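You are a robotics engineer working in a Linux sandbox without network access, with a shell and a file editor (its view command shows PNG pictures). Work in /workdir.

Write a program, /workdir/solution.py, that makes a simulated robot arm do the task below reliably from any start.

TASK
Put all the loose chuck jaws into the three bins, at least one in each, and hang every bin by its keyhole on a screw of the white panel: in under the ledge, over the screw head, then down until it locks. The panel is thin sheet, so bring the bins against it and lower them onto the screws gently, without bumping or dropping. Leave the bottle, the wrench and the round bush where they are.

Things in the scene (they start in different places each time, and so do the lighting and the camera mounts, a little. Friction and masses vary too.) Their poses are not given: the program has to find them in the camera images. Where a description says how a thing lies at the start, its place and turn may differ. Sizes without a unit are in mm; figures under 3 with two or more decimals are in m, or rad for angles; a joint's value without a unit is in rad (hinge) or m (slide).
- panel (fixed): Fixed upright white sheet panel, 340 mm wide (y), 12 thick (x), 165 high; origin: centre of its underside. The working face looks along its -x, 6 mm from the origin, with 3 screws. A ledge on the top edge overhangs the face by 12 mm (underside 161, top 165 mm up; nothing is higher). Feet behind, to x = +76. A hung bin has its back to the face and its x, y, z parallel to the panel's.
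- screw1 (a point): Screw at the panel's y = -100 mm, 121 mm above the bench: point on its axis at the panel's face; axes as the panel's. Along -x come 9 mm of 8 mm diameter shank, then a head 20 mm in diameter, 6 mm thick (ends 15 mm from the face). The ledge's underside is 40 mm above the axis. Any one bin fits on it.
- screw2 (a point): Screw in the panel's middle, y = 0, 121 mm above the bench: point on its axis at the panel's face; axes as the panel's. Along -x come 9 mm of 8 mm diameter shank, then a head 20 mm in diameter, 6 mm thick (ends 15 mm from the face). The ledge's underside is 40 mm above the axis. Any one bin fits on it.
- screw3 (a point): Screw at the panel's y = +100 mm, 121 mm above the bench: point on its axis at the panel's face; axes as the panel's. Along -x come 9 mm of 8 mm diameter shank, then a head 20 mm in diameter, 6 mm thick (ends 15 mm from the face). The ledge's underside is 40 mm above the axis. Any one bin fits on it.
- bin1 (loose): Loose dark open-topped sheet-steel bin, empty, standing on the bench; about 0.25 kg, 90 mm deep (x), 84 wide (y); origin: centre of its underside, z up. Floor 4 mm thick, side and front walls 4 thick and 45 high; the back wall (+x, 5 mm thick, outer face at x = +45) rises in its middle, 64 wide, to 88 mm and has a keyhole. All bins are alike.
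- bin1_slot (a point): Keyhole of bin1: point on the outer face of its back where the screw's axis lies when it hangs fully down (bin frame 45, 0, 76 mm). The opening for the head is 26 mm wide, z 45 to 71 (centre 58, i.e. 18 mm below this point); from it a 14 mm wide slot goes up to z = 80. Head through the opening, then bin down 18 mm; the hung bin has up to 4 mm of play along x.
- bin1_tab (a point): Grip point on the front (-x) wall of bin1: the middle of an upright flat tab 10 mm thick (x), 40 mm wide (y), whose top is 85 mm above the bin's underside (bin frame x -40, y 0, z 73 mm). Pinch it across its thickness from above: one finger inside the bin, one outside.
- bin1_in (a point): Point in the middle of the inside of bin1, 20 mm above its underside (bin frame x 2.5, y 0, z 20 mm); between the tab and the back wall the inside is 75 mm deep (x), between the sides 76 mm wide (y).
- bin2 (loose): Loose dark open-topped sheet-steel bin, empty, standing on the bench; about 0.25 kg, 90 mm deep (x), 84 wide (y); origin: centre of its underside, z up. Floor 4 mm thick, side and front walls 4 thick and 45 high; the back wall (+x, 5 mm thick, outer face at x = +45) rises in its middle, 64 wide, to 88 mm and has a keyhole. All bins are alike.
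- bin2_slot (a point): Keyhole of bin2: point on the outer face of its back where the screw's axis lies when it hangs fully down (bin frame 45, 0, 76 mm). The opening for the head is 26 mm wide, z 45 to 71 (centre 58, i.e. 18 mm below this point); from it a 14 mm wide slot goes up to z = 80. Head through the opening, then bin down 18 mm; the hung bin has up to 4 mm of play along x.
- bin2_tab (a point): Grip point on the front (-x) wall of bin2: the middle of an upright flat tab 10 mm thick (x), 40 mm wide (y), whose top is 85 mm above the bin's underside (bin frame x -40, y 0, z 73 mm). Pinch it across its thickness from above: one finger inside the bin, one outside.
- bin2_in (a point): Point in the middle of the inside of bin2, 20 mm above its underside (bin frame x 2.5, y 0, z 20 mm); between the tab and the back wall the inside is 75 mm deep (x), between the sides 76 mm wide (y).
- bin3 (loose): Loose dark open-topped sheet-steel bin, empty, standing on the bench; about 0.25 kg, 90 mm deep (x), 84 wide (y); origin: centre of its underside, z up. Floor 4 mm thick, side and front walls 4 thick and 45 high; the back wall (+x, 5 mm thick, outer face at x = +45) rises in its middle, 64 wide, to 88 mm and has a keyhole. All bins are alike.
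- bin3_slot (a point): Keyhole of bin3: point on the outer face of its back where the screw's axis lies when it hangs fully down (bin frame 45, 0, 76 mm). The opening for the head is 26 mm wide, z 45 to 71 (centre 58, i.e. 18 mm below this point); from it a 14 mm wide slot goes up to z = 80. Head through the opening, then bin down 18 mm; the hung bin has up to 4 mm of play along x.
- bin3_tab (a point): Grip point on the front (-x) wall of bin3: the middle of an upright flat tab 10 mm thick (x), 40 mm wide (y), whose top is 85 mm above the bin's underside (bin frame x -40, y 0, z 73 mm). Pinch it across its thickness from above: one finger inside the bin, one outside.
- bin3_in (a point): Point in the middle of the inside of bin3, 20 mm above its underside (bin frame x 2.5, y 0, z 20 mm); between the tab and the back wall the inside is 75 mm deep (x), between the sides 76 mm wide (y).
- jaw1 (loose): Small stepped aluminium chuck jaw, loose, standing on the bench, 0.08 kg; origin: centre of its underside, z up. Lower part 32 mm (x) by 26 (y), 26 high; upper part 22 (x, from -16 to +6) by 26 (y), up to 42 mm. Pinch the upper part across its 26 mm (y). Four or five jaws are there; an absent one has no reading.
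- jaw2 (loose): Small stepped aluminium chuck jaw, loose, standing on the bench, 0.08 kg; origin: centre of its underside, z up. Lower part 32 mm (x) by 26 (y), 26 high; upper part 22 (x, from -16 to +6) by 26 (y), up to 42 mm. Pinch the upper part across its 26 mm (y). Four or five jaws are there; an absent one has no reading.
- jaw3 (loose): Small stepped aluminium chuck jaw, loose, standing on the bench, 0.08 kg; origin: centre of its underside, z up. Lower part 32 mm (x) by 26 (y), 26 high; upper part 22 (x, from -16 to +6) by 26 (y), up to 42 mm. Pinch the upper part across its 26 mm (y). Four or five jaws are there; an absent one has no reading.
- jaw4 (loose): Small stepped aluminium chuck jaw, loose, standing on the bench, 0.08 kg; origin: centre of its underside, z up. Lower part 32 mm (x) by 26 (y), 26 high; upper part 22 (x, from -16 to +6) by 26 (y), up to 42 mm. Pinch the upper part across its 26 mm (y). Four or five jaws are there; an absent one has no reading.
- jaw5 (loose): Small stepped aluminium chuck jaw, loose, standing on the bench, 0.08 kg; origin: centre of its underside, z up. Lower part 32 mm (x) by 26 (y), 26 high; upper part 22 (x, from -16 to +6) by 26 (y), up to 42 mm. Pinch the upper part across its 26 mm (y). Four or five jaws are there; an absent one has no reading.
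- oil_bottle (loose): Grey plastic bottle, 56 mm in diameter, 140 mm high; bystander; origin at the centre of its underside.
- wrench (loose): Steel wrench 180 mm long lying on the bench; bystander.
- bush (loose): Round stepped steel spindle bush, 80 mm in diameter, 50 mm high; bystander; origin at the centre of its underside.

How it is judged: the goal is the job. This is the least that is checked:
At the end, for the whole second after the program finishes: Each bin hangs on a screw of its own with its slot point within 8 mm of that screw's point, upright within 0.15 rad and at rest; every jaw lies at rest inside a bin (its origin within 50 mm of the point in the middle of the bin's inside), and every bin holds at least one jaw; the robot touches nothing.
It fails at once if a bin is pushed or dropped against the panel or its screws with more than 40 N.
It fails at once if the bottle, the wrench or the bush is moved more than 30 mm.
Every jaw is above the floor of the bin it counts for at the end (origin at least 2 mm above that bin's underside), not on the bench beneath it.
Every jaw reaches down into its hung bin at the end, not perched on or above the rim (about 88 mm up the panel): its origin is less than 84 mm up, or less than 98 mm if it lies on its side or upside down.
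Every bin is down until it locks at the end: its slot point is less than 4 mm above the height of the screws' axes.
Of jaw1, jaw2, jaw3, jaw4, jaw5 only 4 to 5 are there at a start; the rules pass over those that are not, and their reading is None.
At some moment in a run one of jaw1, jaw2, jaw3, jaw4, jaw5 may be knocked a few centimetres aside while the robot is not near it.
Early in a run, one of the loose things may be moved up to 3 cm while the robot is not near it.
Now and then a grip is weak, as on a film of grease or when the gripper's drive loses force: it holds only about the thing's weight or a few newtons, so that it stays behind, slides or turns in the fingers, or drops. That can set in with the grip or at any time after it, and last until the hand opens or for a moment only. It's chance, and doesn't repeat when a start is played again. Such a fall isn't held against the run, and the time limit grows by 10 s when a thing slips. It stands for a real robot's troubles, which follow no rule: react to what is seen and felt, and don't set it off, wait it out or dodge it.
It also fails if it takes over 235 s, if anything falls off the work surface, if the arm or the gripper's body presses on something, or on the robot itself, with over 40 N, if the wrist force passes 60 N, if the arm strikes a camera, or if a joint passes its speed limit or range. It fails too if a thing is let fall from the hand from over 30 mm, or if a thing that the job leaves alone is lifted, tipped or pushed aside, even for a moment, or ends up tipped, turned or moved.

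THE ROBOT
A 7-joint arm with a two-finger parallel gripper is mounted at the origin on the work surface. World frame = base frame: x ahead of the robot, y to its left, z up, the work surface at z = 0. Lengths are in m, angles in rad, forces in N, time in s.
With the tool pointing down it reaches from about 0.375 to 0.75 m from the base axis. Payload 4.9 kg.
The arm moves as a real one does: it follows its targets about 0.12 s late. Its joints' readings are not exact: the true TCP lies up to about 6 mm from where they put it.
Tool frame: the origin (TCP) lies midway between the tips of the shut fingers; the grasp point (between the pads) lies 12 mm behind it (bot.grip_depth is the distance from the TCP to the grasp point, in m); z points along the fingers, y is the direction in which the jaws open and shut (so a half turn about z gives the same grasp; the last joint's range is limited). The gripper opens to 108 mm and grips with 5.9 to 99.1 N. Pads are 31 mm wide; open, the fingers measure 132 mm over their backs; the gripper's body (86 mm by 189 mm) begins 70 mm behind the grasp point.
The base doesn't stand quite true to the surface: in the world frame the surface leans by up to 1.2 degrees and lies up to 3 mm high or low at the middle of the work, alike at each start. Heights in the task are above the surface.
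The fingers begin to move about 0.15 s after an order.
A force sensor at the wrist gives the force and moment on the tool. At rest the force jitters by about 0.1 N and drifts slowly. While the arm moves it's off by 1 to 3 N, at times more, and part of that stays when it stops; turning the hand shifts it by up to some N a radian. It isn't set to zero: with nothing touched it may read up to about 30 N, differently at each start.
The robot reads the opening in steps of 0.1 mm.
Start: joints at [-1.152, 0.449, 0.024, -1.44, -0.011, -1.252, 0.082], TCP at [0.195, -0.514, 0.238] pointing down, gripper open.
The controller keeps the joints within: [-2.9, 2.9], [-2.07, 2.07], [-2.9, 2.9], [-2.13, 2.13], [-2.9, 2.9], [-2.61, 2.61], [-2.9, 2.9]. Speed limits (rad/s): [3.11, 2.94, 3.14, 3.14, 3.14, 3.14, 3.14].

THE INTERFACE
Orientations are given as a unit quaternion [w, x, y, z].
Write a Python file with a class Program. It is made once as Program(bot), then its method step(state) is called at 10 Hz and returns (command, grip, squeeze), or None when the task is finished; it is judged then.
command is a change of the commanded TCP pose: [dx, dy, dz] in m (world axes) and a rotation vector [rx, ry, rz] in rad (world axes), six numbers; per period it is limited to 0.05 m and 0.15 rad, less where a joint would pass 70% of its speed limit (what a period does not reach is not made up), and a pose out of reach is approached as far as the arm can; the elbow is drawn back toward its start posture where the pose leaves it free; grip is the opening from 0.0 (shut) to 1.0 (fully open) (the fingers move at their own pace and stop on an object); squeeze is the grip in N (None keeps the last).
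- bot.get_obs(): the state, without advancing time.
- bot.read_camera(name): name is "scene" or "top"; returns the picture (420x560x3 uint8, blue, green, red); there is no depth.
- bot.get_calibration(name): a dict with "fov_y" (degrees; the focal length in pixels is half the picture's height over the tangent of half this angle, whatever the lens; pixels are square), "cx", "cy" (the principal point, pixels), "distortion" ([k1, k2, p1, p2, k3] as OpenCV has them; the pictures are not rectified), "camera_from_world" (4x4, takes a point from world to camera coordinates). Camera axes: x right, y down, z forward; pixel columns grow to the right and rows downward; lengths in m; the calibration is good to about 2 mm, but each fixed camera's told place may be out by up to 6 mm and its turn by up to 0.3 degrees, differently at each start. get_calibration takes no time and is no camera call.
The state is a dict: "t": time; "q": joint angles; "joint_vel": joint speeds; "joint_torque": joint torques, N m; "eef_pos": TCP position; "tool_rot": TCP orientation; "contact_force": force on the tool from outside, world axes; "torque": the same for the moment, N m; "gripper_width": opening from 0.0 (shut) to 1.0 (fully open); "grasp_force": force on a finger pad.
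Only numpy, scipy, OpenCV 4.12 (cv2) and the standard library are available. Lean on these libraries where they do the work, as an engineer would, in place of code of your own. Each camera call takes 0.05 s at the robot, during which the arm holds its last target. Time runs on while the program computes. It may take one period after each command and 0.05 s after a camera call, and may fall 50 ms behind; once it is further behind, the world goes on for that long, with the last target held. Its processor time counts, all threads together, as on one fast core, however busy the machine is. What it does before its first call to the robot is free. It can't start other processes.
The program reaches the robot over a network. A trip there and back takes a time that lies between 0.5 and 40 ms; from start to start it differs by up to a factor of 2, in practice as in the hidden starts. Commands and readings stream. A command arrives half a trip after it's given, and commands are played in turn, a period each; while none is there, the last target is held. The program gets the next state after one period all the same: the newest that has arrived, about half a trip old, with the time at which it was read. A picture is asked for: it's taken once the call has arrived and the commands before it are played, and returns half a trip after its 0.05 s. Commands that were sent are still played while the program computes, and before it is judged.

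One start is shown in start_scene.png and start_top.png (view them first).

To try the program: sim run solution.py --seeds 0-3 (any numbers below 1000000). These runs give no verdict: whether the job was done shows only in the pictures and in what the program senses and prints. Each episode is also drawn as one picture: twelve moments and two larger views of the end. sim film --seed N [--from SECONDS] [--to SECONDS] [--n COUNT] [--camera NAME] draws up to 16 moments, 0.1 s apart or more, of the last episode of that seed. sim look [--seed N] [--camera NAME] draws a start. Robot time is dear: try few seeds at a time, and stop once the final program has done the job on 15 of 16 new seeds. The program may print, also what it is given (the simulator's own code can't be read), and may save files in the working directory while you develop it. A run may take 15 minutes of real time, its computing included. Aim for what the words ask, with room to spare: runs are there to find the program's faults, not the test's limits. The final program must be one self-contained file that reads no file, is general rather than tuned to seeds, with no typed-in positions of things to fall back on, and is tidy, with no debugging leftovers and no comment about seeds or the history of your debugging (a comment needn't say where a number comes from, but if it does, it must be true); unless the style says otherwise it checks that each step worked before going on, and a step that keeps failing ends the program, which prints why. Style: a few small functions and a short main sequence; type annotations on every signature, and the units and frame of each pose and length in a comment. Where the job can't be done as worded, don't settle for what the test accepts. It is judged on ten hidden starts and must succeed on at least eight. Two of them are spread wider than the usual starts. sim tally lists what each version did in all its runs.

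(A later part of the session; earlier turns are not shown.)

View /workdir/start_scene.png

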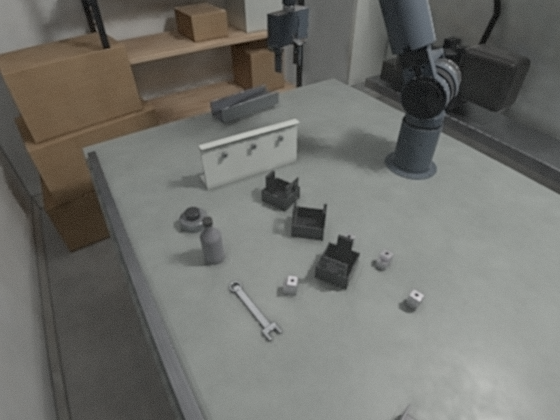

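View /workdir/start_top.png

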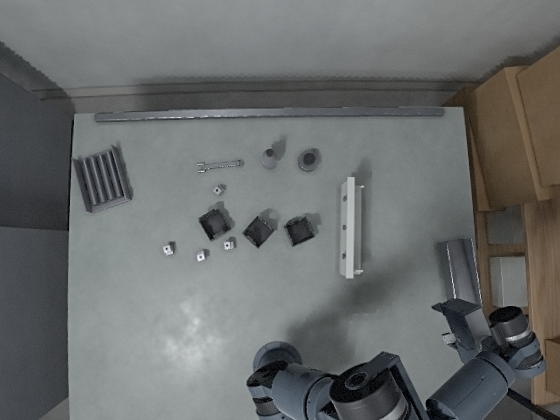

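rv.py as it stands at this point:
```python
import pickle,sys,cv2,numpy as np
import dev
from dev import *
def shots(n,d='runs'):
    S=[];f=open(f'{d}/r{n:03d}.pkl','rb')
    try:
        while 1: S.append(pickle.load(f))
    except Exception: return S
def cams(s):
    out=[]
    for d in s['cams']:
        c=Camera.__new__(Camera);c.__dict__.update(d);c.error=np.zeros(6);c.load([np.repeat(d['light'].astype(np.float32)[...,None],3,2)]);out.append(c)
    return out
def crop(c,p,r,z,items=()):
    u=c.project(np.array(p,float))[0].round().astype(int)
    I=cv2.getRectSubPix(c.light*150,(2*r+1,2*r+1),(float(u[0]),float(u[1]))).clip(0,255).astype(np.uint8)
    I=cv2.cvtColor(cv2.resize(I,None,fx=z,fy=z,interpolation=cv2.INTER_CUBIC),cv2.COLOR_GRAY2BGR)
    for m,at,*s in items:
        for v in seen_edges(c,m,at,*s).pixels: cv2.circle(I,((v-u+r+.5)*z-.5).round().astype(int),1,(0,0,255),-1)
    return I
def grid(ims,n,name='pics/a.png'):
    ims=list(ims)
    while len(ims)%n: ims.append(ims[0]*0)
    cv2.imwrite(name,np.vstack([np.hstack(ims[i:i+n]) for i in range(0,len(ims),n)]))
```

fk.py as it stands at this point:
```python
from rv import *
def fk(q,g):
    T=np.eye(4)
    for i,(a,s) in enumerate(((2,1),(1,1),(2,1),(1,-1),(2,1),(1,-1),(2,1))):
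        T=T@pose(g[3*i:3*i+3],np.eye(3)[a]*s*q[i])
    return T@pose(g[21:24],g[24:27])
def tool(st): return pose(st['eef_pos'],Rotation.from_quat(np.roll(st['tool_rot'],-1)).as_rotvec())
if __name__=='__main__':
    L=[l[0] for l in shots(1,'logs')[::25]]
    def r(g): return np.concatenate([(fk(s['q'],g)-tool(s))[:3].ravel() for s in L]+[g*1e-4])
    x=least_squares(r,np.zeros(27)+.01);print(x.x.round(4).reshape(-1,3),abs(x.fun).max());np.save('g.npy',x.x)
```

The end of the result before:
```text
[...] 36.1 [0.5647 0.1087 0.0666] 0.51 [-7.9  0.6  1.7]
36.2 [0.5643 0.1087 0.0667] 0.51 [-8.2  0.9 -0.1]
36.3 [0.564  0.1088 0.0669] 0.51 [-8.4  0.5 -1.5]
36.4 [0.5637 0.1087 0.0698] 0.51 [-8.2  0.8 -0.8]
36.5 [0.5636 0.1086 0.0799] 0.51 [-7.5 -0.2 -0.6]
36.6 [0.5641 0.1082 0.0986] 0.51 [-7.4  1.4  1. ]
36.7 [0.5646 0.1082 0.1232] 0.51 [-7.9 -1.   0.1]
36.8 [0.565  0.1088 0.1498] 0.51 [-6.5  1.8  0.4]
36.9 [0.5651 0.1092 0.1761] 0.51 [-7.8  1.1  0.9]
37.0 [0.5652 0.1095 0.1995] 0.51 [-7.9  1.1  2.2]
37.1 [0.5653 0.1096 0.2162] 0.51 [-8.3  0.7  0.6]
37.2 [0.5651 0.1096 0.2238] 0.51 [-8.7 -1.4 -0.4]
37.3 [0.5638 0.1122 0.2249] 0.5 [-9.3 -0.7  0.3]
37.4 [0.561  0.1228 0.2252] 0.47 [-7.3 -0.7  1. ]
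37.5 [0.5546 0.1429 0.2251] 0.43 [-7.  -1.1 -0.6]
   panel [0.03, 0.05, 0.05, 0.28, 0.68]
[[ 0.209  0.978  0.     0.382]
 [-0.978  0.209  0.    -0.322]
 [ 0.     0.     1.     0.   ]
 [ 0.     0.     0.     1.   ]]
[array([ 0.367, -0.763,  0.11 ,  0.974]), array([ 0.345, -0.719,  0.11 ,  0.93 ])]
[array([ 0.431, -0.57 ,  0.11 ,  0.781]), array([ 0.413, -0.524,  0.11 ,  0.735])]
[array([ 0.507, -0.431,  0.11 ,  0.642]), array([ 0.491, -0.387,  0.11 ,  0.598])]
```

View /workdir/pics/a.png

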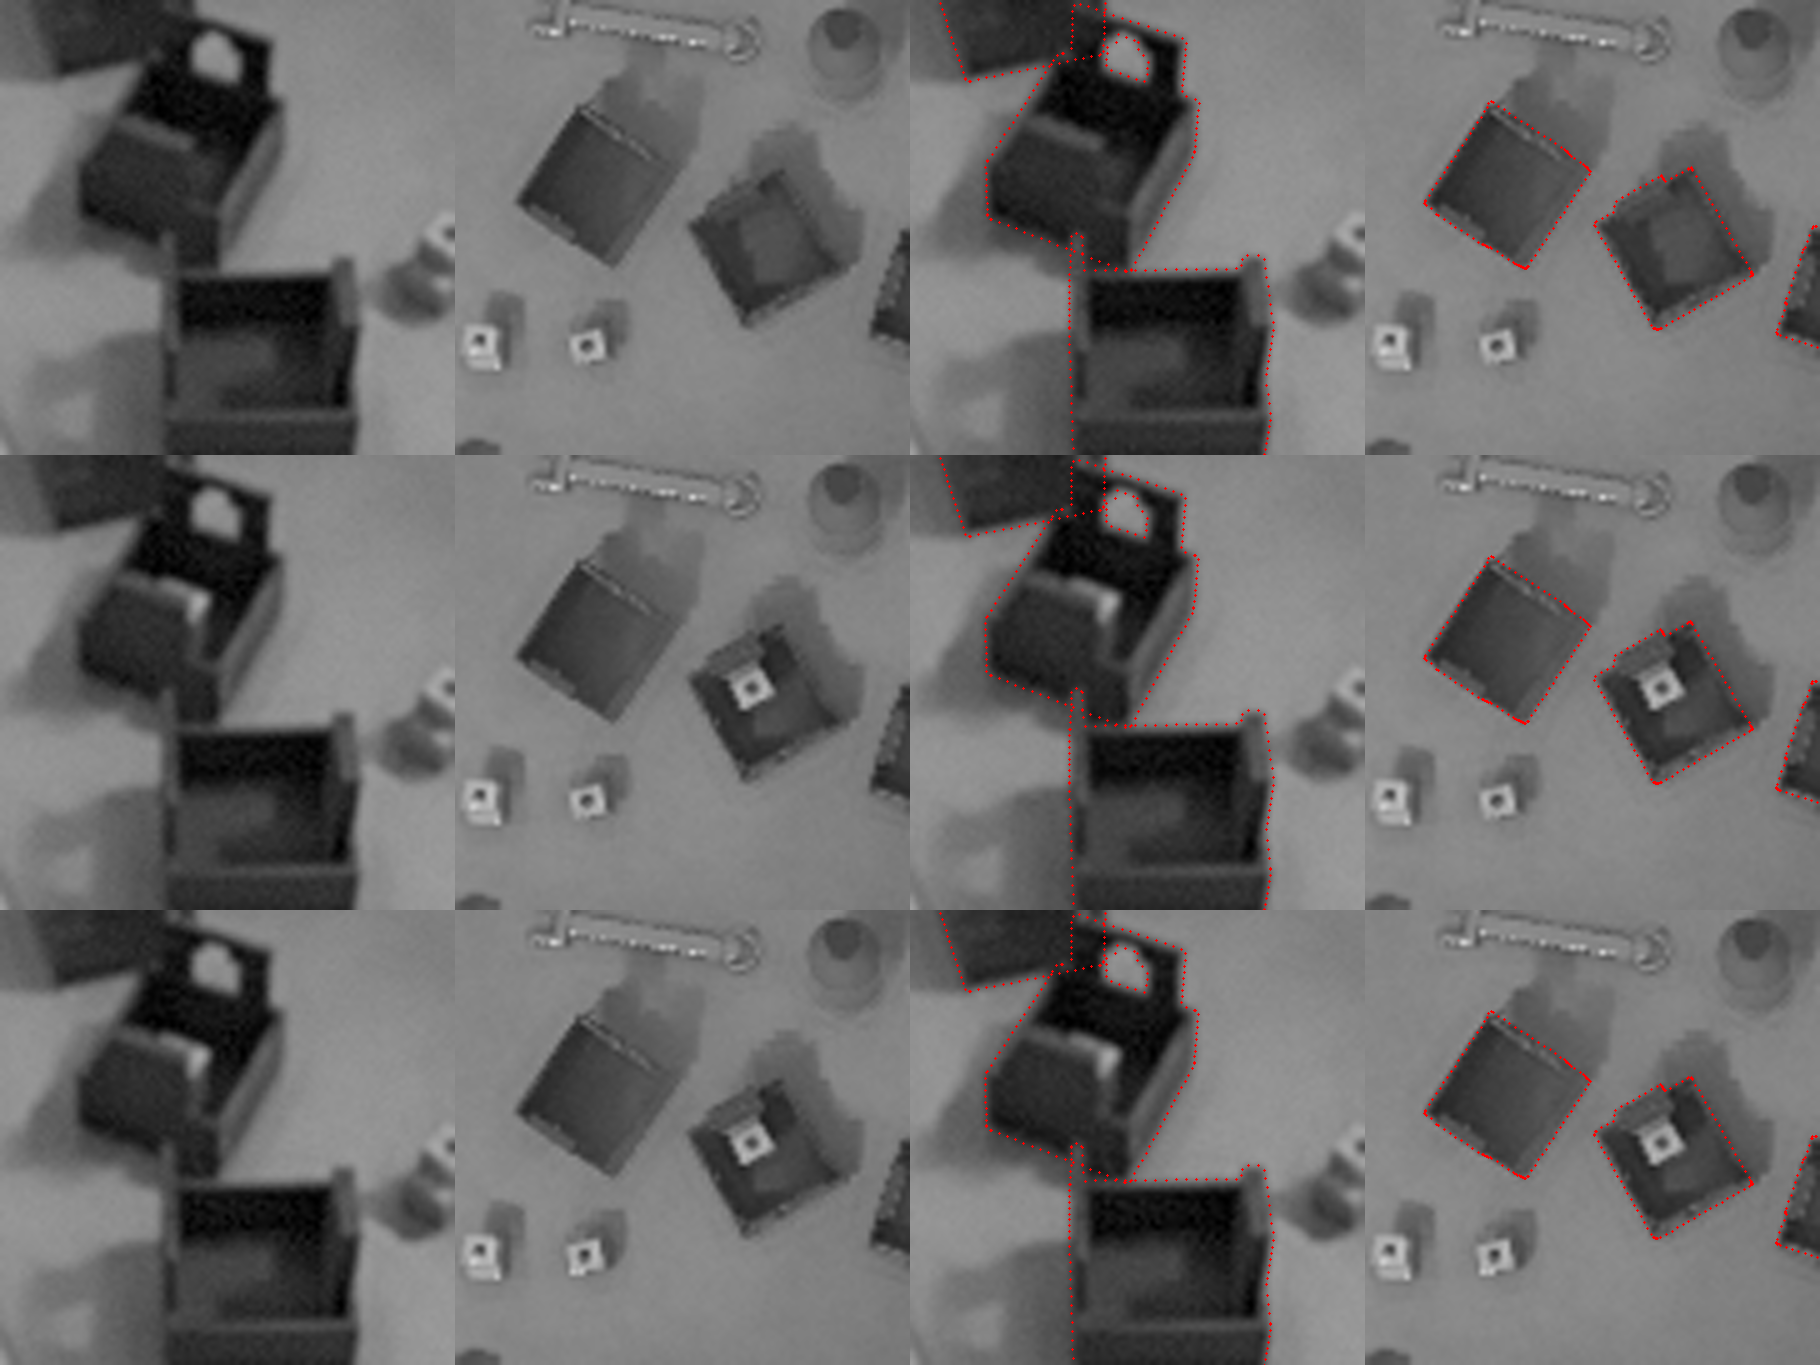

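```bash
cd /workdir; export OMP_NUM_THREADS=1 OPENBLAS_NUM_THREADS=1; cat > t29.py <<'E'
from rv import *
S=shots(22);ims=[]
for s in S:
    if s['n']==1 and s['t']>10:
        print(s['t'],s['at'][:3,3].round(3),s['w']);c=cams(s)[0];ims.append(crop(c,s['at'][:3,3]-[0,0,.02],42,6))
grid(ims,3)
for l in shots(22,'logs'):
    if 30<l[0]['t']<34.3 or 39<l[0]['t']<43.5: print(round(l[0]['t'],1),l[2][:3,3].round(4),round(yaw_of(l[2]),2),np.round(l[0]['contact_force'],1),round(l[0]['gripper_width']*108,1))
E
python3 t29.py
```

View /workdir/pics/a.png

View /workdir/pics/part_3_300.png

```text
16.1083 [0.586 0.418 0.102] 0.04995301339285714
19.7583 [0.592 0.125 0.131] 0.026009598214285713
30.6417 [0.506 0.252 0.103] 0.04995301339285714
33.9 [0.572 0.114 0.092] 0.02613113839285714
30.0 [0.3824 0.3542 0.1323] 0.6 [-9.9  2.7  2.1] 50.0
30.1 [0.4165 0.3318 0.1246] 0.49 [-7.5  0.1  0.8] 50.0
30.2 [0.449  0.3064 0.1169] 0.38 [-7.3 -0.7  0.4] 50.0
30.3 [0.4771 0.2806 0.1098] 0.28 [-5.1 -0.8  0.2] 50.0
30.4 [0.4962 0.2604 0.1046] 0.22 [-6.2  0.1  1.3] 50.0
30.5 [0.5049 0.2503 0.1023] 0.18 [-7.7  0.5  1.3] 50.0
30.6 [0.5062 0.2495 0.1021] 0.18 [-8.9  0.6  0.7] 50.0
30.9 [0.5061 0.2515 0.1028] 0.18 [-8.2  0.6  0.9] 50.0
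31.0 [0.5062 0.2508 0.1032] 0.18 [-8.4  0.6  1.6] 50.0
31.1 [0.5068 0.2507 0.1019] 0.18 [-7.7  0.7  1.6] 50.0
31.2 [0.5071 0.2509 0.0956] 0.18 [-8.8  0.4  1.5] 50.0
31.3 [0.5069 0.2506 0.0831] 0.18 [-8.5 -0.3  0.3] 50.0
31.4 [0.5066 0.2503 0.0667] 0.18 [-7.6  1.4  1.4] 50.0
31.5 [0.5062 0.2501 0.0497] 0.18 [-7.7  1.5  1. ] 50.0
31.6 [0.5058 0.2498 0.0343] 0.18 [-7.6  0.6 -0.1] 50.0
31.7 [0.5056 0.2497 0.0236] 0.18 [-8.3  0.8  0.3] 50.0
31.8 [0.5059 0.2497 0.0189] 0.18 [-8.3  0.8  1. ] 50.0
31.9 [0.5064 0.25   0.0181] 0.18 [-8.3  0.6  0.8] 50.0
32.0 [0.5064 0.2501 0.0179] 0.18 [-8.4  0.7  0.9] 50.0
32.1 [0.5065 0.2501 0.018 ] 0.18 [-8.5  0.7  1.1] 49.1
32.2 [0.5065 0.2502 0.0181] 0.18 [-8.5  0.6  1. ] 38.8
32.3 [0.5065 0.2502 0.0181] 0.18 [-9.5  1.5  3.1] 26.0
32.4 [0.5065 0.2501 0.0181] 0.18 [-8.6  0.6  1.5] 26.1
32.5 [0.5065 0.2501 0.0181] 0.18 [-8.6  0.6 -0.2] 26.1
32.6 [0.5065 0.2502 0.0182] 0.18 [-8.2  0.6 -1.7] 26.1
32.7 [0.5059 0.2499 0.0205] 0.18 [-8.4  0.7 -1.5] 26.1
32.8 [0.505  0.2493 0.0294] 0.18 [-8.1  1.3 -0.4] 26.1
32.9 [0.5059 0.2494 0.047 ] 0.18 [-7.8  1.3  1.1] 26.1
33.0 [0.5069 0.2496 0.0677] 0.17 [-7.3  0.4  1.6] 26.1
33.1 [0.5076 0.2501 0.0839] 0.17 [-8.2  1.2  1.2] 26.1
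33.2 [0.5074 0.2504 0.0911] 0.18 [-9.   1.5 -0.2] 26.1
33.3 [0.5083 0.2478 0.092 ] 0.19 [-8.8  1.3  0.5] 26.1
33.4 [0.5139 0.2384 0.0918] 0.22 [-9.4  2.   0.4] 26.1
33.5 [0.5246 0.2206 0.0917] 0.26 [-7.9  2.2 -0.4] 26.1
33.6 [0.5381 0.1958 0.0919] 0.32 [-7.3  0.3  0.2] 26.1
33.7 [0.5513 0.1681 0.0919] 0.39 [-7.6 -0.2 -0.5] 26.1
33.8 [0.5619 0.1422 0.0919] 0.44 [-7.5 -1.3 -0.1] 26.1
33.9 [0.5687 0.1233 0.0918] 0.48 [-7.6 -0.2  0.3] 26.1
34.2 [0.5717 0.114  0.0918] 0.5 [-8.3  0.8  0.4] 26.0
34.3 [0.5723 0.1137 0.0919] 0.51 [-8.8  0.5  0.9] 26.0
39.1 [0.506  0.2489 0.0444] 0.17 [-8.4  0.5  0.2] 26.0
39.2 [0.5067 0.2493 0.0434] 0.17 [-8.2  0.3  0.1] 26.0
39.3 [0.5069 0.2497 0.0434] 0.17 [-8.3  0.5  0.3] 26.0
39.4 [0.5067 0.2499 0.0433] 0.18 [-8.3  0.5  0.2] 26.0
39.5 [0.5066 0.25   0.0432] 0.18 [-8.3  0.6  0.2] 26.0
39.6 [0.5066 0.2501 0.0432] 0.18 [-8.2  0.5  0.2] 26.0
39.7 [0.5065 0.2503 0.0432] 0.18 [-8.2  0.4 -0. ] 26.0
39.8 [0.5067 0.2504 0.0431] 0.18 [-8.6  0.2  0.3] 26.0
39.9 [0.5068 0.2504 0.0423] 0.18 [-8.1  0.7  0.3] 26.0
40.0 [0.5066 0.2504 0.0411] 0.18 [-8.3  0.6  0.2] 26.0
40.1 [0.5064 0.2503 0.04  ] 0.18 [-8.   0.7 -0.2] 26.0
40.2 [0.5064 0.2503 0.039 ] 0.18 [-8.4  0.8  0.5] 26.0
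40.3 [0.5064 0.2503 0.0381] 0.18 [-8.6  0.6  0.2] 26.0
40.4 [0.5064 0.2502 0.0372] 0.18 [-8.2  0.8  0.2] 26.0
40.5 [0.5064 0.2502 0.0363] 0.18 [-8.   0.8  0.4] 26.0
40.6 [0.5064 0.2502 0.0354] 0.18 [-8.3  0.6 -0.1] 26.0
40.7 [0.5065 0.2501 0.0345] 0.18 [-8.3  0.7  0.2] 26.0
40.8 [0.5065 0.2501 0.0336] 0.18 [-8.3  0.7 -0. ] 26.0
40.9 [0.5065 0.2501 0.0328] 0.18 [-8.1  0.5  0.3] 26.0
41.0 [0.5065 0.2501 0.0319] 0.18 [-8.2  0.6  0.2] 26.0
41.1 [0.5065 0.2501 0.031 ] 0.18 [-8.   0.6 -0.3] 26.0
41.2 [0.5065 0.2501 0.0301] 0.18 [-7.9  0.8 -0.2] 26.0
41.3 [0.5065 0.2501 0.0292] 0.18 [-8.1  0.8 -0.2] 26.0
41.4 [0.5065 0.2501 0.0283] 0.18 [-8.2  0.6  0.4] 26.0
41.5 [0.5065 0.2501 0.0274] 0.18 [-8.3  0.7  0.4] 26.0
41.6 [0.5065 0.2501 0.0266] 0.18 [-8.3  1.2  0.3] 26.0
41.7 [0.5065 0.2501 0.0257] 0.18 [-8.3  0.5  0.2] 26.0
41.8 [0.5065 0.2501 0.0248] 0.18 [-8.2  0.4  0.2] 26.0
41.9 [0.5065 0.2502 0.0239] 0.18 [-8.4  0.5  0.2] 26.0
42.0 [0.5065 0.2501 0.023 ] 0.18 [-8.   0.5  0.3] 26.0
42.1 [0.5065 0.2501 0.0221] 0.18 [-8.   0.7  0. ] 26.0
42.2 [0.5065 0.2501 0.0213] 0.18 [-10.9   0.9  15.1] 26.0
42.3 [0.5066 0.2502 0.0207] 0.18 [-10.5   0.2  14.7] 26.0
42.4 [0.5069 0.2503 0.0206] 0.18 [-10.3   0.1  14.4] 26.0
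42.5 [0.5069 0.2503 0.0207] 0.18 [-9.   0.3 -0.2] 27.0
42.6 [0.5068 0.2502 0.0205] 0.18 [-8.3  0.5  0.8] 35.6
42.7 [0.5068 0.2502 0.0205] 0.18 [-8.3  0.6  0.7] 37.7
42.8 [0.5067 0.2501 0.0205] 0.18 [-8.4  0.6  0.5] 37.9
42.9 [0.5066 0.2501 0.0205] 0.18 [-8.3  0.8  0.5] 38.0
43.0 [0.5063 0.2499 0.0206] 0.18 [-8.5  1.1 -0.6] 38.0
43.1 [0.5052 0.2492 0.023 ] 0.18 [-7.4  0.6 -0.8] 38.0
43.2 [0.5051 0.249  0.0339] 0.18 [-7.2  0.5 -0.6] 38.0
43.3 [0.5056 0.2491 0.0546] 0.18 [-7.3 -0.1  1. ] 38.0
43.4 [0.5063 0.2494 0.0819] 0.17 [-8.3 -0.7  3.2] 38.0
43.5 [0.5066 0.2499 0.1113] 0.17 [-8.1 -0.3  3.3] 38.0
```

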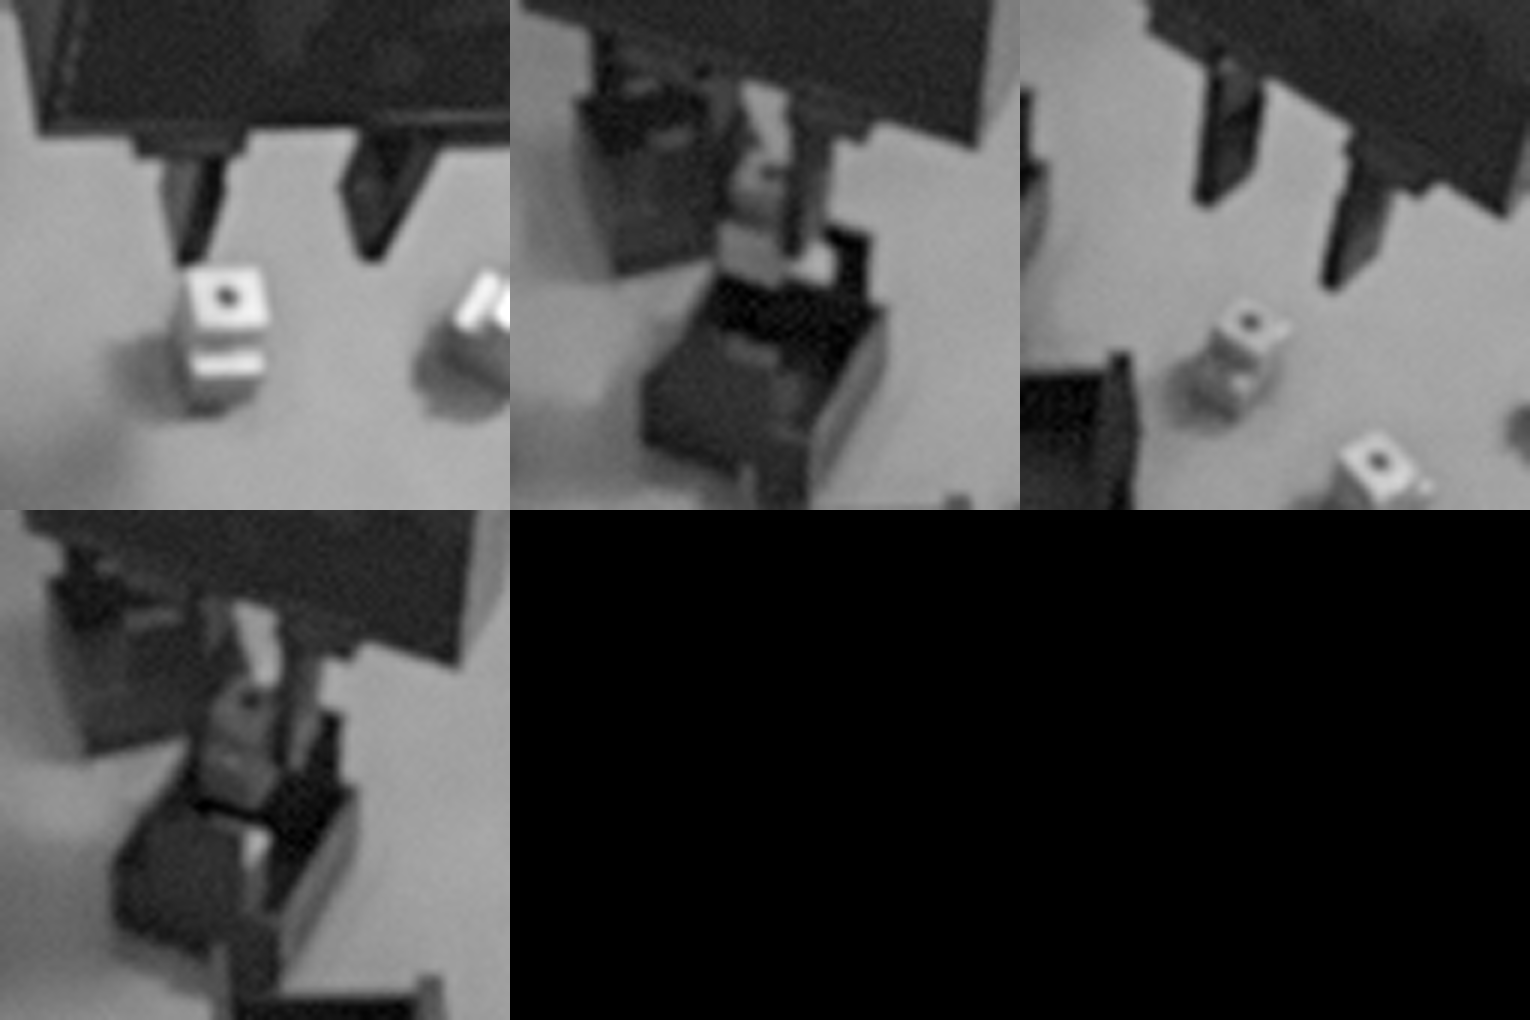

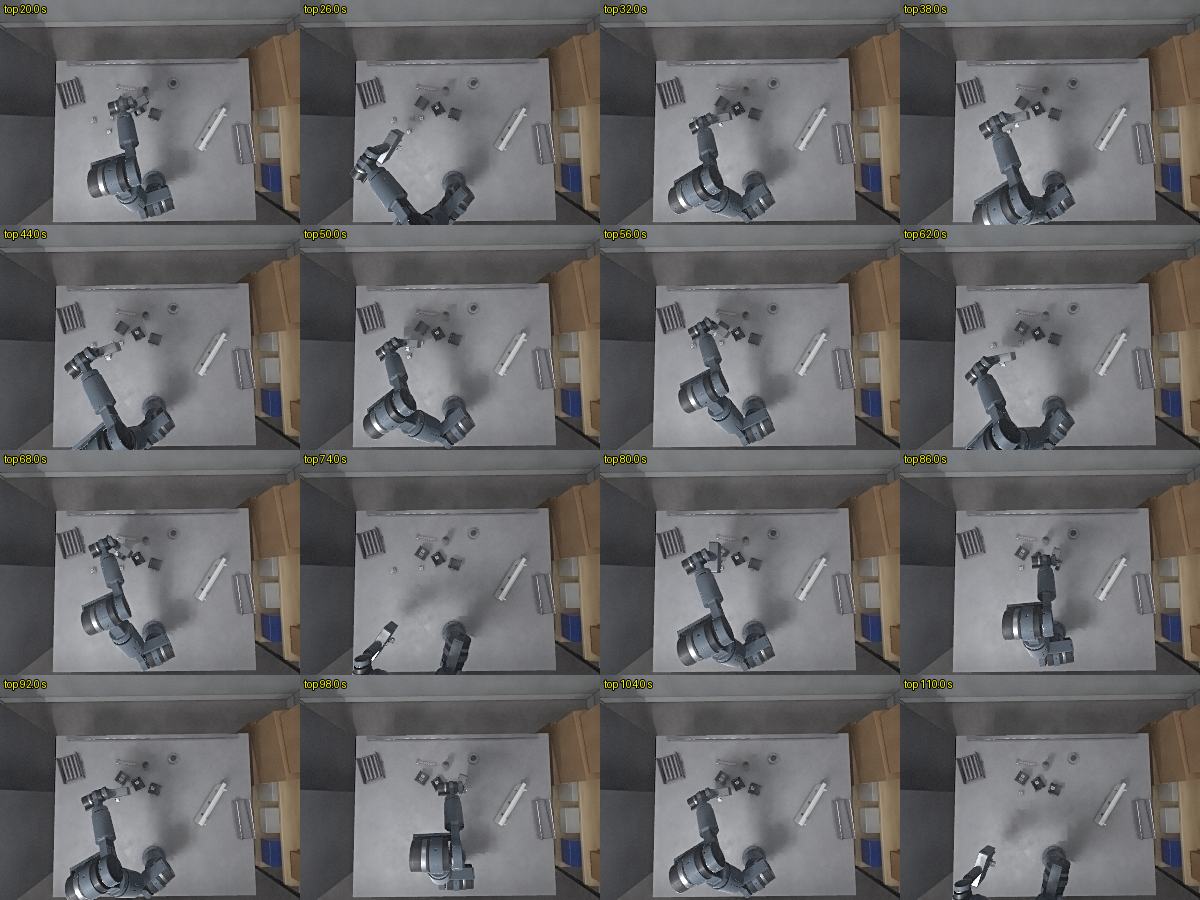

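```bash
cd /workdir; export OMP_NUM_THREADS=1 OPENBLAS_NUM_THREADS=1; cat > t29.py <<'E'
from rv import *
S=shots(22);ims=[]
for s in S:
    if s['n']==1 and s['t']>10:
        c=cams(s)[0]
        if s['w']<.03:
            for w in both_ways(flat(0,0,-.018)): ims.append(crop(c,s['at'][:3,3],22,12,[(faint_model(JAW.solid,.002),s['at']@w)]))
        else:
            at=flat(*s['at'][:2,3],0,yaw_of(s['at']));r=search([c],JAW,both_ways(at),.006,.001);print(r[0],(inv(at)@r[1]).round(3)[:2])
            ims.append(crop(c,at[:3,3]+[0,0,.02],22,12,[(faint_model(JAW.solid,.002),r[1])]))
grid(ims,3)
for l in shots(22,'logs'):
    t=l[0]['t']
    if 17.4<t<18.8 or 32<t<33.2 or 34.8<t<36.4 or 42<t<42.5: print(round(t,1),l[2][:3,3].round(4),l[1][:3,3].round(4),np.round(l[0]['contact_force'],1),np.round(l[0]['torque'],2),np.round(l[0]['grasp_force'],1),round(l[0]['gripper_width']*108,1))
E
python3 t29.py
```

View /workdir/pics/a.png

```text
0.7699378612590206 [[ 1.     0.     0.     0.001]
 [ 0.     1.     0.    -0.001]]
0.5380352106953236 [[-1.    -0.     0.    -0.   ]
 [ 0.    -1.     0.    -0.002]]
17.5 [0.5865 0.4176 0.0183] [0.5866 0.4177 0.018 ] [-8.2  0.8  0.7] [ 0.02 -0.07  0.04] 0.0 50.0
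17.6 [0.5863 0.4175 0.0183] [0.5866 0.4177 0.018 ] [-8.2  0.6  1. ] [ 0.03 -0.08  0.05] 0.0 49.1
17.7 [0.5864 0.4176 0.0184] [0.5866 0.4177 0.018 ] [-8.3  0.6  0.9] [ 0.01 -0.05  0.06] 0.0 38.8
17.8 [0.5865 0.4176 0.0184] [0.5866 0.4177 0.018 ] [-9.   1.1  3.3] [0.19 0.15 0.04] 9.6 26.0
17.9 [0.5865 0.4176 0.0182] [0.5866 0.4177 0.018 ] [-8.7  0.4  2.5] [-0.03  0.02  0.05] 15.0 26.0
18.0 [0.5866 0.4177 0.0182] [0.5866 0.4177 0.0227] [-8.   0.6  0. ] [ 0.02 -0.07  0.05] 15.0 26.0
18.1 [0.5866 0.4177 0.0183] [0.5866 0.4177 0.0368] [-8.   0.5 -1.4] [ 0.04 -0.06  0.05] 15.0 26.0
18.2 [0.5858 0.4173 0.02  ] [0.5866 0.4177 0.0604] [-8.9  0.5 -2.1] [ 0.04 -0.06  0.06] 15.0 26.0
18.3 [0.5855 0.4167 0.0301] [0.5866 0.4177 0.0886] [-8.2  1.  -2. ] [ 0.02 -0.08  0.05] 15.0 26.0
18.4 [0.5863 0.4166 0.0508] [0.5866 0.4177 0.1122] [-9.4  0.5  1.2] [ 0.03 -0.07  0.05] 15.0 26.0
18.5 [0.587  0.4171 0.0776] [0.5866 0.4177 0.1263] [-8.3  0.5  2. ] [ 0.03 -0.07  0.05] 15.0 26.0
18.6 [0.5876 0.4178 0.1035] [0.5866 0.4177 0.131 ] [-8.9  0.6  1.5] [ 0.03 -0.07  0.06] 15.0 26.0
18.7 [0.5878 0.4181 0.1218] [0.5882 0.4112 0.131 ] [-8.5  1.2  1. ] [ 0.07 -0.07  0.05] 15.0 26.0
18.8 [0.5875 0.418  0.1298] [0.5925 0.3919 0.131 ] [-8.2  2.3  0.3] [ 0.21 -0.01  0.04] 15.0 26.0
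32.1 [0.5065 0.2501 0.018 ] [0.5066 0.2501 0.018 ] [-8.5  0.7  1.1] [ 0.04 -0.07  0.21] 0.0 49.1
32.2 [0.5065 0.2502 0.0181] [0.5066 0.2501 0.018 ] [-8.5  0.6  1. ] [ 0.03 -0.09  0.2 ] 0.0 38.8
32.3 [0.5065 0.2502 0.0181] [0.5066 0.2501 0.018 ] [-9.5  1.5  3.1] [ 0.17 -0.03  0.2 ] 11.4 26.0
32.4 [0.5065 0.2501 0.0181] [0.5066 0.2501 0.018 ] [-8.6  0.6  1.5] [ 0.01 -0.07  0.2 ] 15.0 26.1
32.5 [0.5065 0.2501 0.0181] [0.5066 0.2501 0.0221] [-8.6  0.6 -0.2] [ 0.01 -0.05  0.21] 15.0 26.1
32.6 [0.5065 0.2502 0.0182] [0.5066 0.2501 0.0344] [-8.2  0.6 -1.7] [ 0.03 -0.09  0.21] 15.0 26.1
32.7 [0.5059 0.2499 0.0205] [0.5066 0.2501 0.055 ] [-8.4  0.7 -1.5] [ 0.03 -0.06  0.19] 15.0 26.1
32.8 [0.505  0.2493 0.0294] [0.5066 0.2501 0.0756] [-8.1  1.3 -0.4] [ 0.02 -0.09  0.22] 15.0 26.1
32.9 [0.5059 0.2494 0.047 ] [0.5066 0.2501 0.0879] [-7.8  1.3  1.1] [ 0.02 -0.06  0.21] 15.0 26.1
33.0 [0.5069 0.2496 0.0677] [0.5066 0.2501 0.092 ] [-7.3  0.4  1.6] [ 0.02 -0.07  0.2 ] 15.0 26.1
33.1 [0.5076 0.2501 0.0839] [0.5093 0.2459 0.092 ] [-8.2  1.2  1.2] [ 0.08 -0.04  0.2 ] 15.0 26.1
34.9 [0.5718 0.113  0.0695] [0.5674 0.1103 0.07  ] [-8.6  0.7 -0.2] [ 0.04 -0.08  0.14] 15.0 26.0
35.0 [0.5703 0.1121 0.0692] [0.5655 0.1092 0.07  ] [-8.4  0.8  0.8] [ 0.04 -0.07  0.15] 15.0 26.0
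35.1 [0.5681 0.1108 0.0695] [0.5648 0.1088 0.07  ] [-8.7  0.6  0.6] [ 0.01 -0.05  0.16] 15.0 26.0
35.2 [0.5661 0.1095 0.07  ] [0.5648 0.1088 0.07  ] [-8.2  0.7  0.5] [ 0.02 -0.04  0.15] 15.0 26.0
35.3 [0.5652 0.1089 0.0703] [0.5648 0.1088 0.07  ] [-8.3  0.5  0.3] [ 0.04 -0.04  0.15] 15.0 26.0
35.4 [0.5649 0.1088 0.0702] [0.5648 0.1088 0.07  ] [-8.1  0.7  0.5] [ 0.04 -0.07  0.15] 15.0 26.0
35.5 [0.5649 0.1089 0.0703] [0.5648 0.1088 0.0681] [-8.5  0.5  0.3] [ 0.03 -0.04  0.16] 15.0 26.0
35.6 [0.5649 0.1089 0.0703] [0.5648 0.1088 0.0661] [-8.4  0.5  0.9] [ 0.04 -0.05  0.15] 15.0 26.0
35.7 [0.5653 0.109  0.0696] [0.5648 0.1088 0.0642] [-10.9  -0.1  11.7] [-0.03  0.23  0.15] 15.0 26.0
35.8 [0.565  0.1088 0.0675] [0.5648 0.1088 0.0675] [-10.5   0.2  14.6] [0.08 0.24 0.17] 15.0 26.0
35.9 [0.5653 0.1085 0.0665] [0.5648 0.1088 0.0675] [-7.7  0.4  4.9] [-0.09 -0.28  0.12] 15.0 26.0
36.0 [0.5652 0.1086 0.0665] [0.5648 0.1088 0.0675] [-7.9  0.7  3. ] [ 0.01 -0.23  0.13] 15.0 26.0
36.1 [0.5647 0.1087 0.0666] [0.5648 0.1088 0.0675] [-7.9  0.6  1.7] [ 0.06 -0.14  0.14] 15.0 26.0
36.2 [0.5643 0.1087 0.0667] [0.5648 0.1088 0.0718] [-8.2  0.9 -0.1] [ 0.03 -0.06  0.15] 15.0 26.0
36.3 [0.564  0.1088 0.0669] [0.5648 0.1088 0.085 ] [-8.4  0.5 -1.5] [ 0.03 -0.07  0.16] 15.0 26.0
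36.4 [0.5637 0.1087 0.0698] [0.5648 0.1088 0.1068] [-8.2  0.8 -0.8] [ 0.04 -0.07  0.16] 15.0 26.0
42.1 [0.5065 0.2501 0.0221] [0.5066 0.2501 0.02  ] [-8.   0.7  0. ] [ 0.04 -0.07  0.2 ] 15.0 26.0
42.2 [0.5065 0.2501 0.0213] [0.5066 0.2501 0.0191] [-10.9   0.9  15.1] [0.02 0.19 0.2 ] 15.0 26.0
42.3 [0.5066 0.2502 0.0207] [0.5065 0.2502 0.0207] [-10.5   0.2  14.7] [-0.13  0.08  0.19] 15.0 26.0
42.4 [0.5069 0.2503 0.0206] [0.5065 0.2502 0.0207] [-10.3   0.1  14.4] [-0.13  0.04  0.19] 20.0 26.0
42.5 [0.5069 0.2503 0.0207] [0.5065 0.2502 0.0207] [-9.   0.3 -0.2] [ 0.01 -0.01  0.2 ] 0.0 27.0
```

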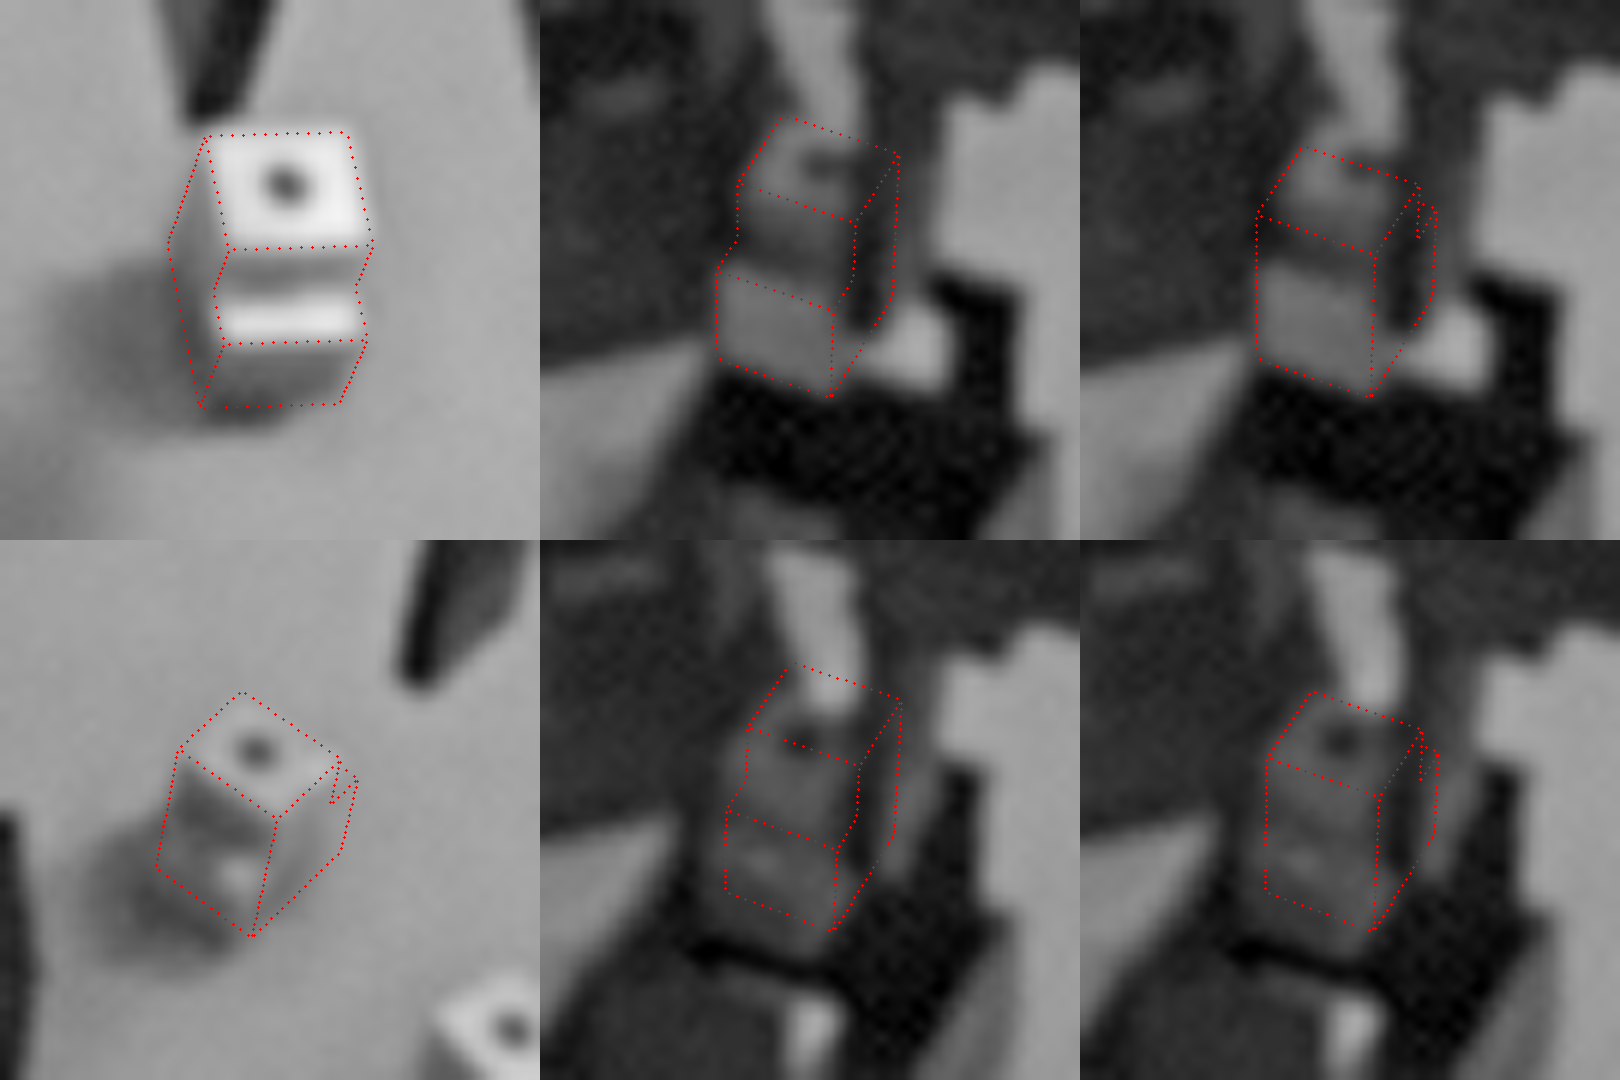

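```bash
cd /workdir; export OMP_NUM_THREADS=1 OPENBLAS_NUM_THREADS=1; cat > t30.py <<'E'
from fk import *
g=np.load('g.npy');print(g.round(4).reshape(-1,3))
from scipy.optimize import minimize
lim=np.array([2.9,2.07,2.9,2.13,2.9,2.61,2.9])
for z in(.014,.065,.1,.11,.128,.16,.195,.23):
    out=[]
    for free in(0,1):
        def con(q):
            T=inv(BENCH)@fk(q,g);return np.r_[T[2,3]-z,T[0,2],T[1,2],np.arctan2(T[1,3],T[0,3])+.7]
        b=[(-l,l) for l in lim]
        if not free:b[2]=(.02,.03)
        r=minimize(lambda q:norm(fk(q,g)[:2,3]),[-.7,.45,.024,-1.7,0,-1,0],bounds=b,constraints=dict(type='eq',fun=con));out.append((round(r.fun,3),r.x.round(2)))
    print(z,out)
import io,contextlib
for i in range(20):
    with contextlib.redirect_stdout(io.StringIO()):
        d=pickle.load(open(f'data/g{i:02d}.pkl','rb'))
        C=[Camera(d['cal'][c]) for c in('scene','top')]
        for c,n in zip(C,('scene','top')): c.load(d['im'][n][:2])
        P=find_panel(C)
    print(i,polar(P).round(2),round(yaw_of(P),2),[polar(P@on_screw(y,o)@TAB_GRIP)[0].round(3) for y,o in((-.1,.027),(-.1,0),(.1,0))])
E
python3 t30.py
```

```text
[[ 0.     -0.      0.1465]
 [-0.      0.0416  0.1465]
 [ 0.      0.0416  0.2301]
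 [-0.     -0.0363  0.2301]
 [-0.     -0.0363  0.1825]
 [ 0.     -0.0252  0.1824]
 [-0.     -0.0252  0.177 ]
 [-0.     -0.      0.177 ]
 [ 0.      0.      3.1416]]
0.014 [(np.float64(0.413), array([-0.61,  0.53,  0.02, -2.13, -0.03, -0.46,  0.  ])), (np.float64(0.305), array([ 0.08,  1.37, -1.4 , -2.13,  1.51, -1.32,  0.  ]))]
0.065 [(np.float64(0.4), array([-0.61,  0.4 ,  0.02, -2.13, -0.02, -0.59,  0.  ])), (np.float64(0.292), array([ 0.12,  1.24, -1.46, -2.13,  1.36, -1.3 ,  0.  ]))]
0.1 [(np.float64(0.387), array([-0.61,  0.31,  0.02, -2.13, -0.02, -0.68,  0.  ])), (np.float64(0.278), array([ 0.16,  1.16, -1.52, -2.13,  1.26, -1.31,  0.  ]))]
0.11 [(np.float64(0.383), array([-0.61,  0.28,  0.02, -2.13, -0.02, -0.71,  0.  ])), (np.float64(0.274), array([ 0.17,  1.14, -1.54, -2.13,  1.23, -1.31,  0.  ]))]
0.128 [(np.float64(0.374), array([-0.6 ,  0.24,  0.02, -2.13, -0.01, -0.76,  0.  ])), (np.float64(0.264), array([ 0.2 ,  1.1 , -1.57, -2.13,  1.18, -1.32,  0.  ]))]
0.16 [(np.float64(0.356), array([-0.6 ,  0.15,  0.02, -2.13, -0.01, -0.85,  0.  ])), (np.float64(0.245), array([ 0.26,  1.04, -1.64, -2.13,  1.09, -1.34,  0.  ]))]
0.195 [(np.float64(0.332), array([-0.59,  0.04,  0.02, -2.13, -0.01, -0.95,  0.  ])), (np.float64(0.219), array([ 0.34,  0.98, -1.74, -2.13,  1.  , -1.39,  0.  ]))]
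0.23 [(np.float64(0.302), array([-0.58, -0.07,  0.02, -2.13, -0.01, -1.06,  0.  ])), (np.float64(0.251), array([ 0.62, -0.16, -0.88, -2.13, -0.15, -1.1 ,  0.  ]))]
0 [ 0.54 -0.71  0.   -1.47] -2.18 [np.float64(0.446), np.float64(0.443), np.float64(0.642)]
1 [ 0.52 -0.63  0.   -1.2 ] -1.83 [np.float64(0.39), np.float64(0.396), np.float64(0.592)]
2 [ 0.55 -0.65  0.   -0.89] -1.54 [np.float64(0.399), np.float64(0.415), np.float64(0.586)]
3 [ 0.56 -0.34  0.   -0.95] -1.29 [np.float64(0.408), np.float64(0.423), np.float64(0.6)]
4 [ 0.58 -0.72  0.   -1.41] -2.12 [np.float64(0.473), np.float64(0.473), np.float64(0.673)]
5 [ 0.55 -0.53  0.   -1.35] -1.88 [np.float64(0.435), np.float64(0.436), np.float64(0.636)]
6 [ 0.6  -0.31  0.   -1.03] -1.35 [np.float64(0.46), np.float64(0.472), np.float64(0.656)]
7 [ 0.56 -0.71  0.   -1.3 ] -2.01 [np.float64(0.442), np.float64(0.445), np.float64(0.644)]
8 [ 0.56 -0.43  0.   -1.17] -1.6 [np.float64(0.424), np.float64(0.431), np.float64(0.625)]
9 [ 0.59 -0.44  0.   -1.05] -1.49 [np.float64(0.447), np.float64(0.458), np.float64(0.644)]
10 [ 0.56 -0.55  0.   -1.71] -2.27 [np.float64(0.498), np.float64(0.488), np.float64(0.679)]
11 [ 0.55 -0.57  0.   -1.25] -1.82 [np.float64(0.427), np.float64(0.431), np.float64(0.629)]
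12 [ 0.57 -0.34  0.   -1.43] -1.77 [np.float64(0.467), np.float64(0.465), np.float64(0.665)]
13 [ 0.57 -0.58  0.   -0.97] -1.56 [np.float64(0.422), np.float64(0.436), np.float64(0.615)]
14 [ 0.62 -0.59  0.   -1.38] -1.97 [np.float64(0.505), np.float64(0.505), np.float64(0.705)]
15 [ 0.57 -0.74  0.   -1.46] -2.2 [np.float64(0.47), np.float64(0.468), np.float64(0.668)]
16 [ 0.5  -0.58  0.   -0.93] -1.5 [np.float64(0.349), np.float64(0.364), np.float64(0.54)]
17 [ 0.6  -0.76  0.   -1.01] -1.77 [np.float64(0.454), np.float64(0.466), np.float64(0.649)]
18 [ 0.6  -0.65  0.   -1.13] -1.78 [np.float64(0.466), np.float64(0.474), np.float64(0.665)]
19 [ 0.59 -0.48  0.   -1.51] -2.0 [np.float64(0.5), np.float64(0.496), np.float64(0.695)]
```

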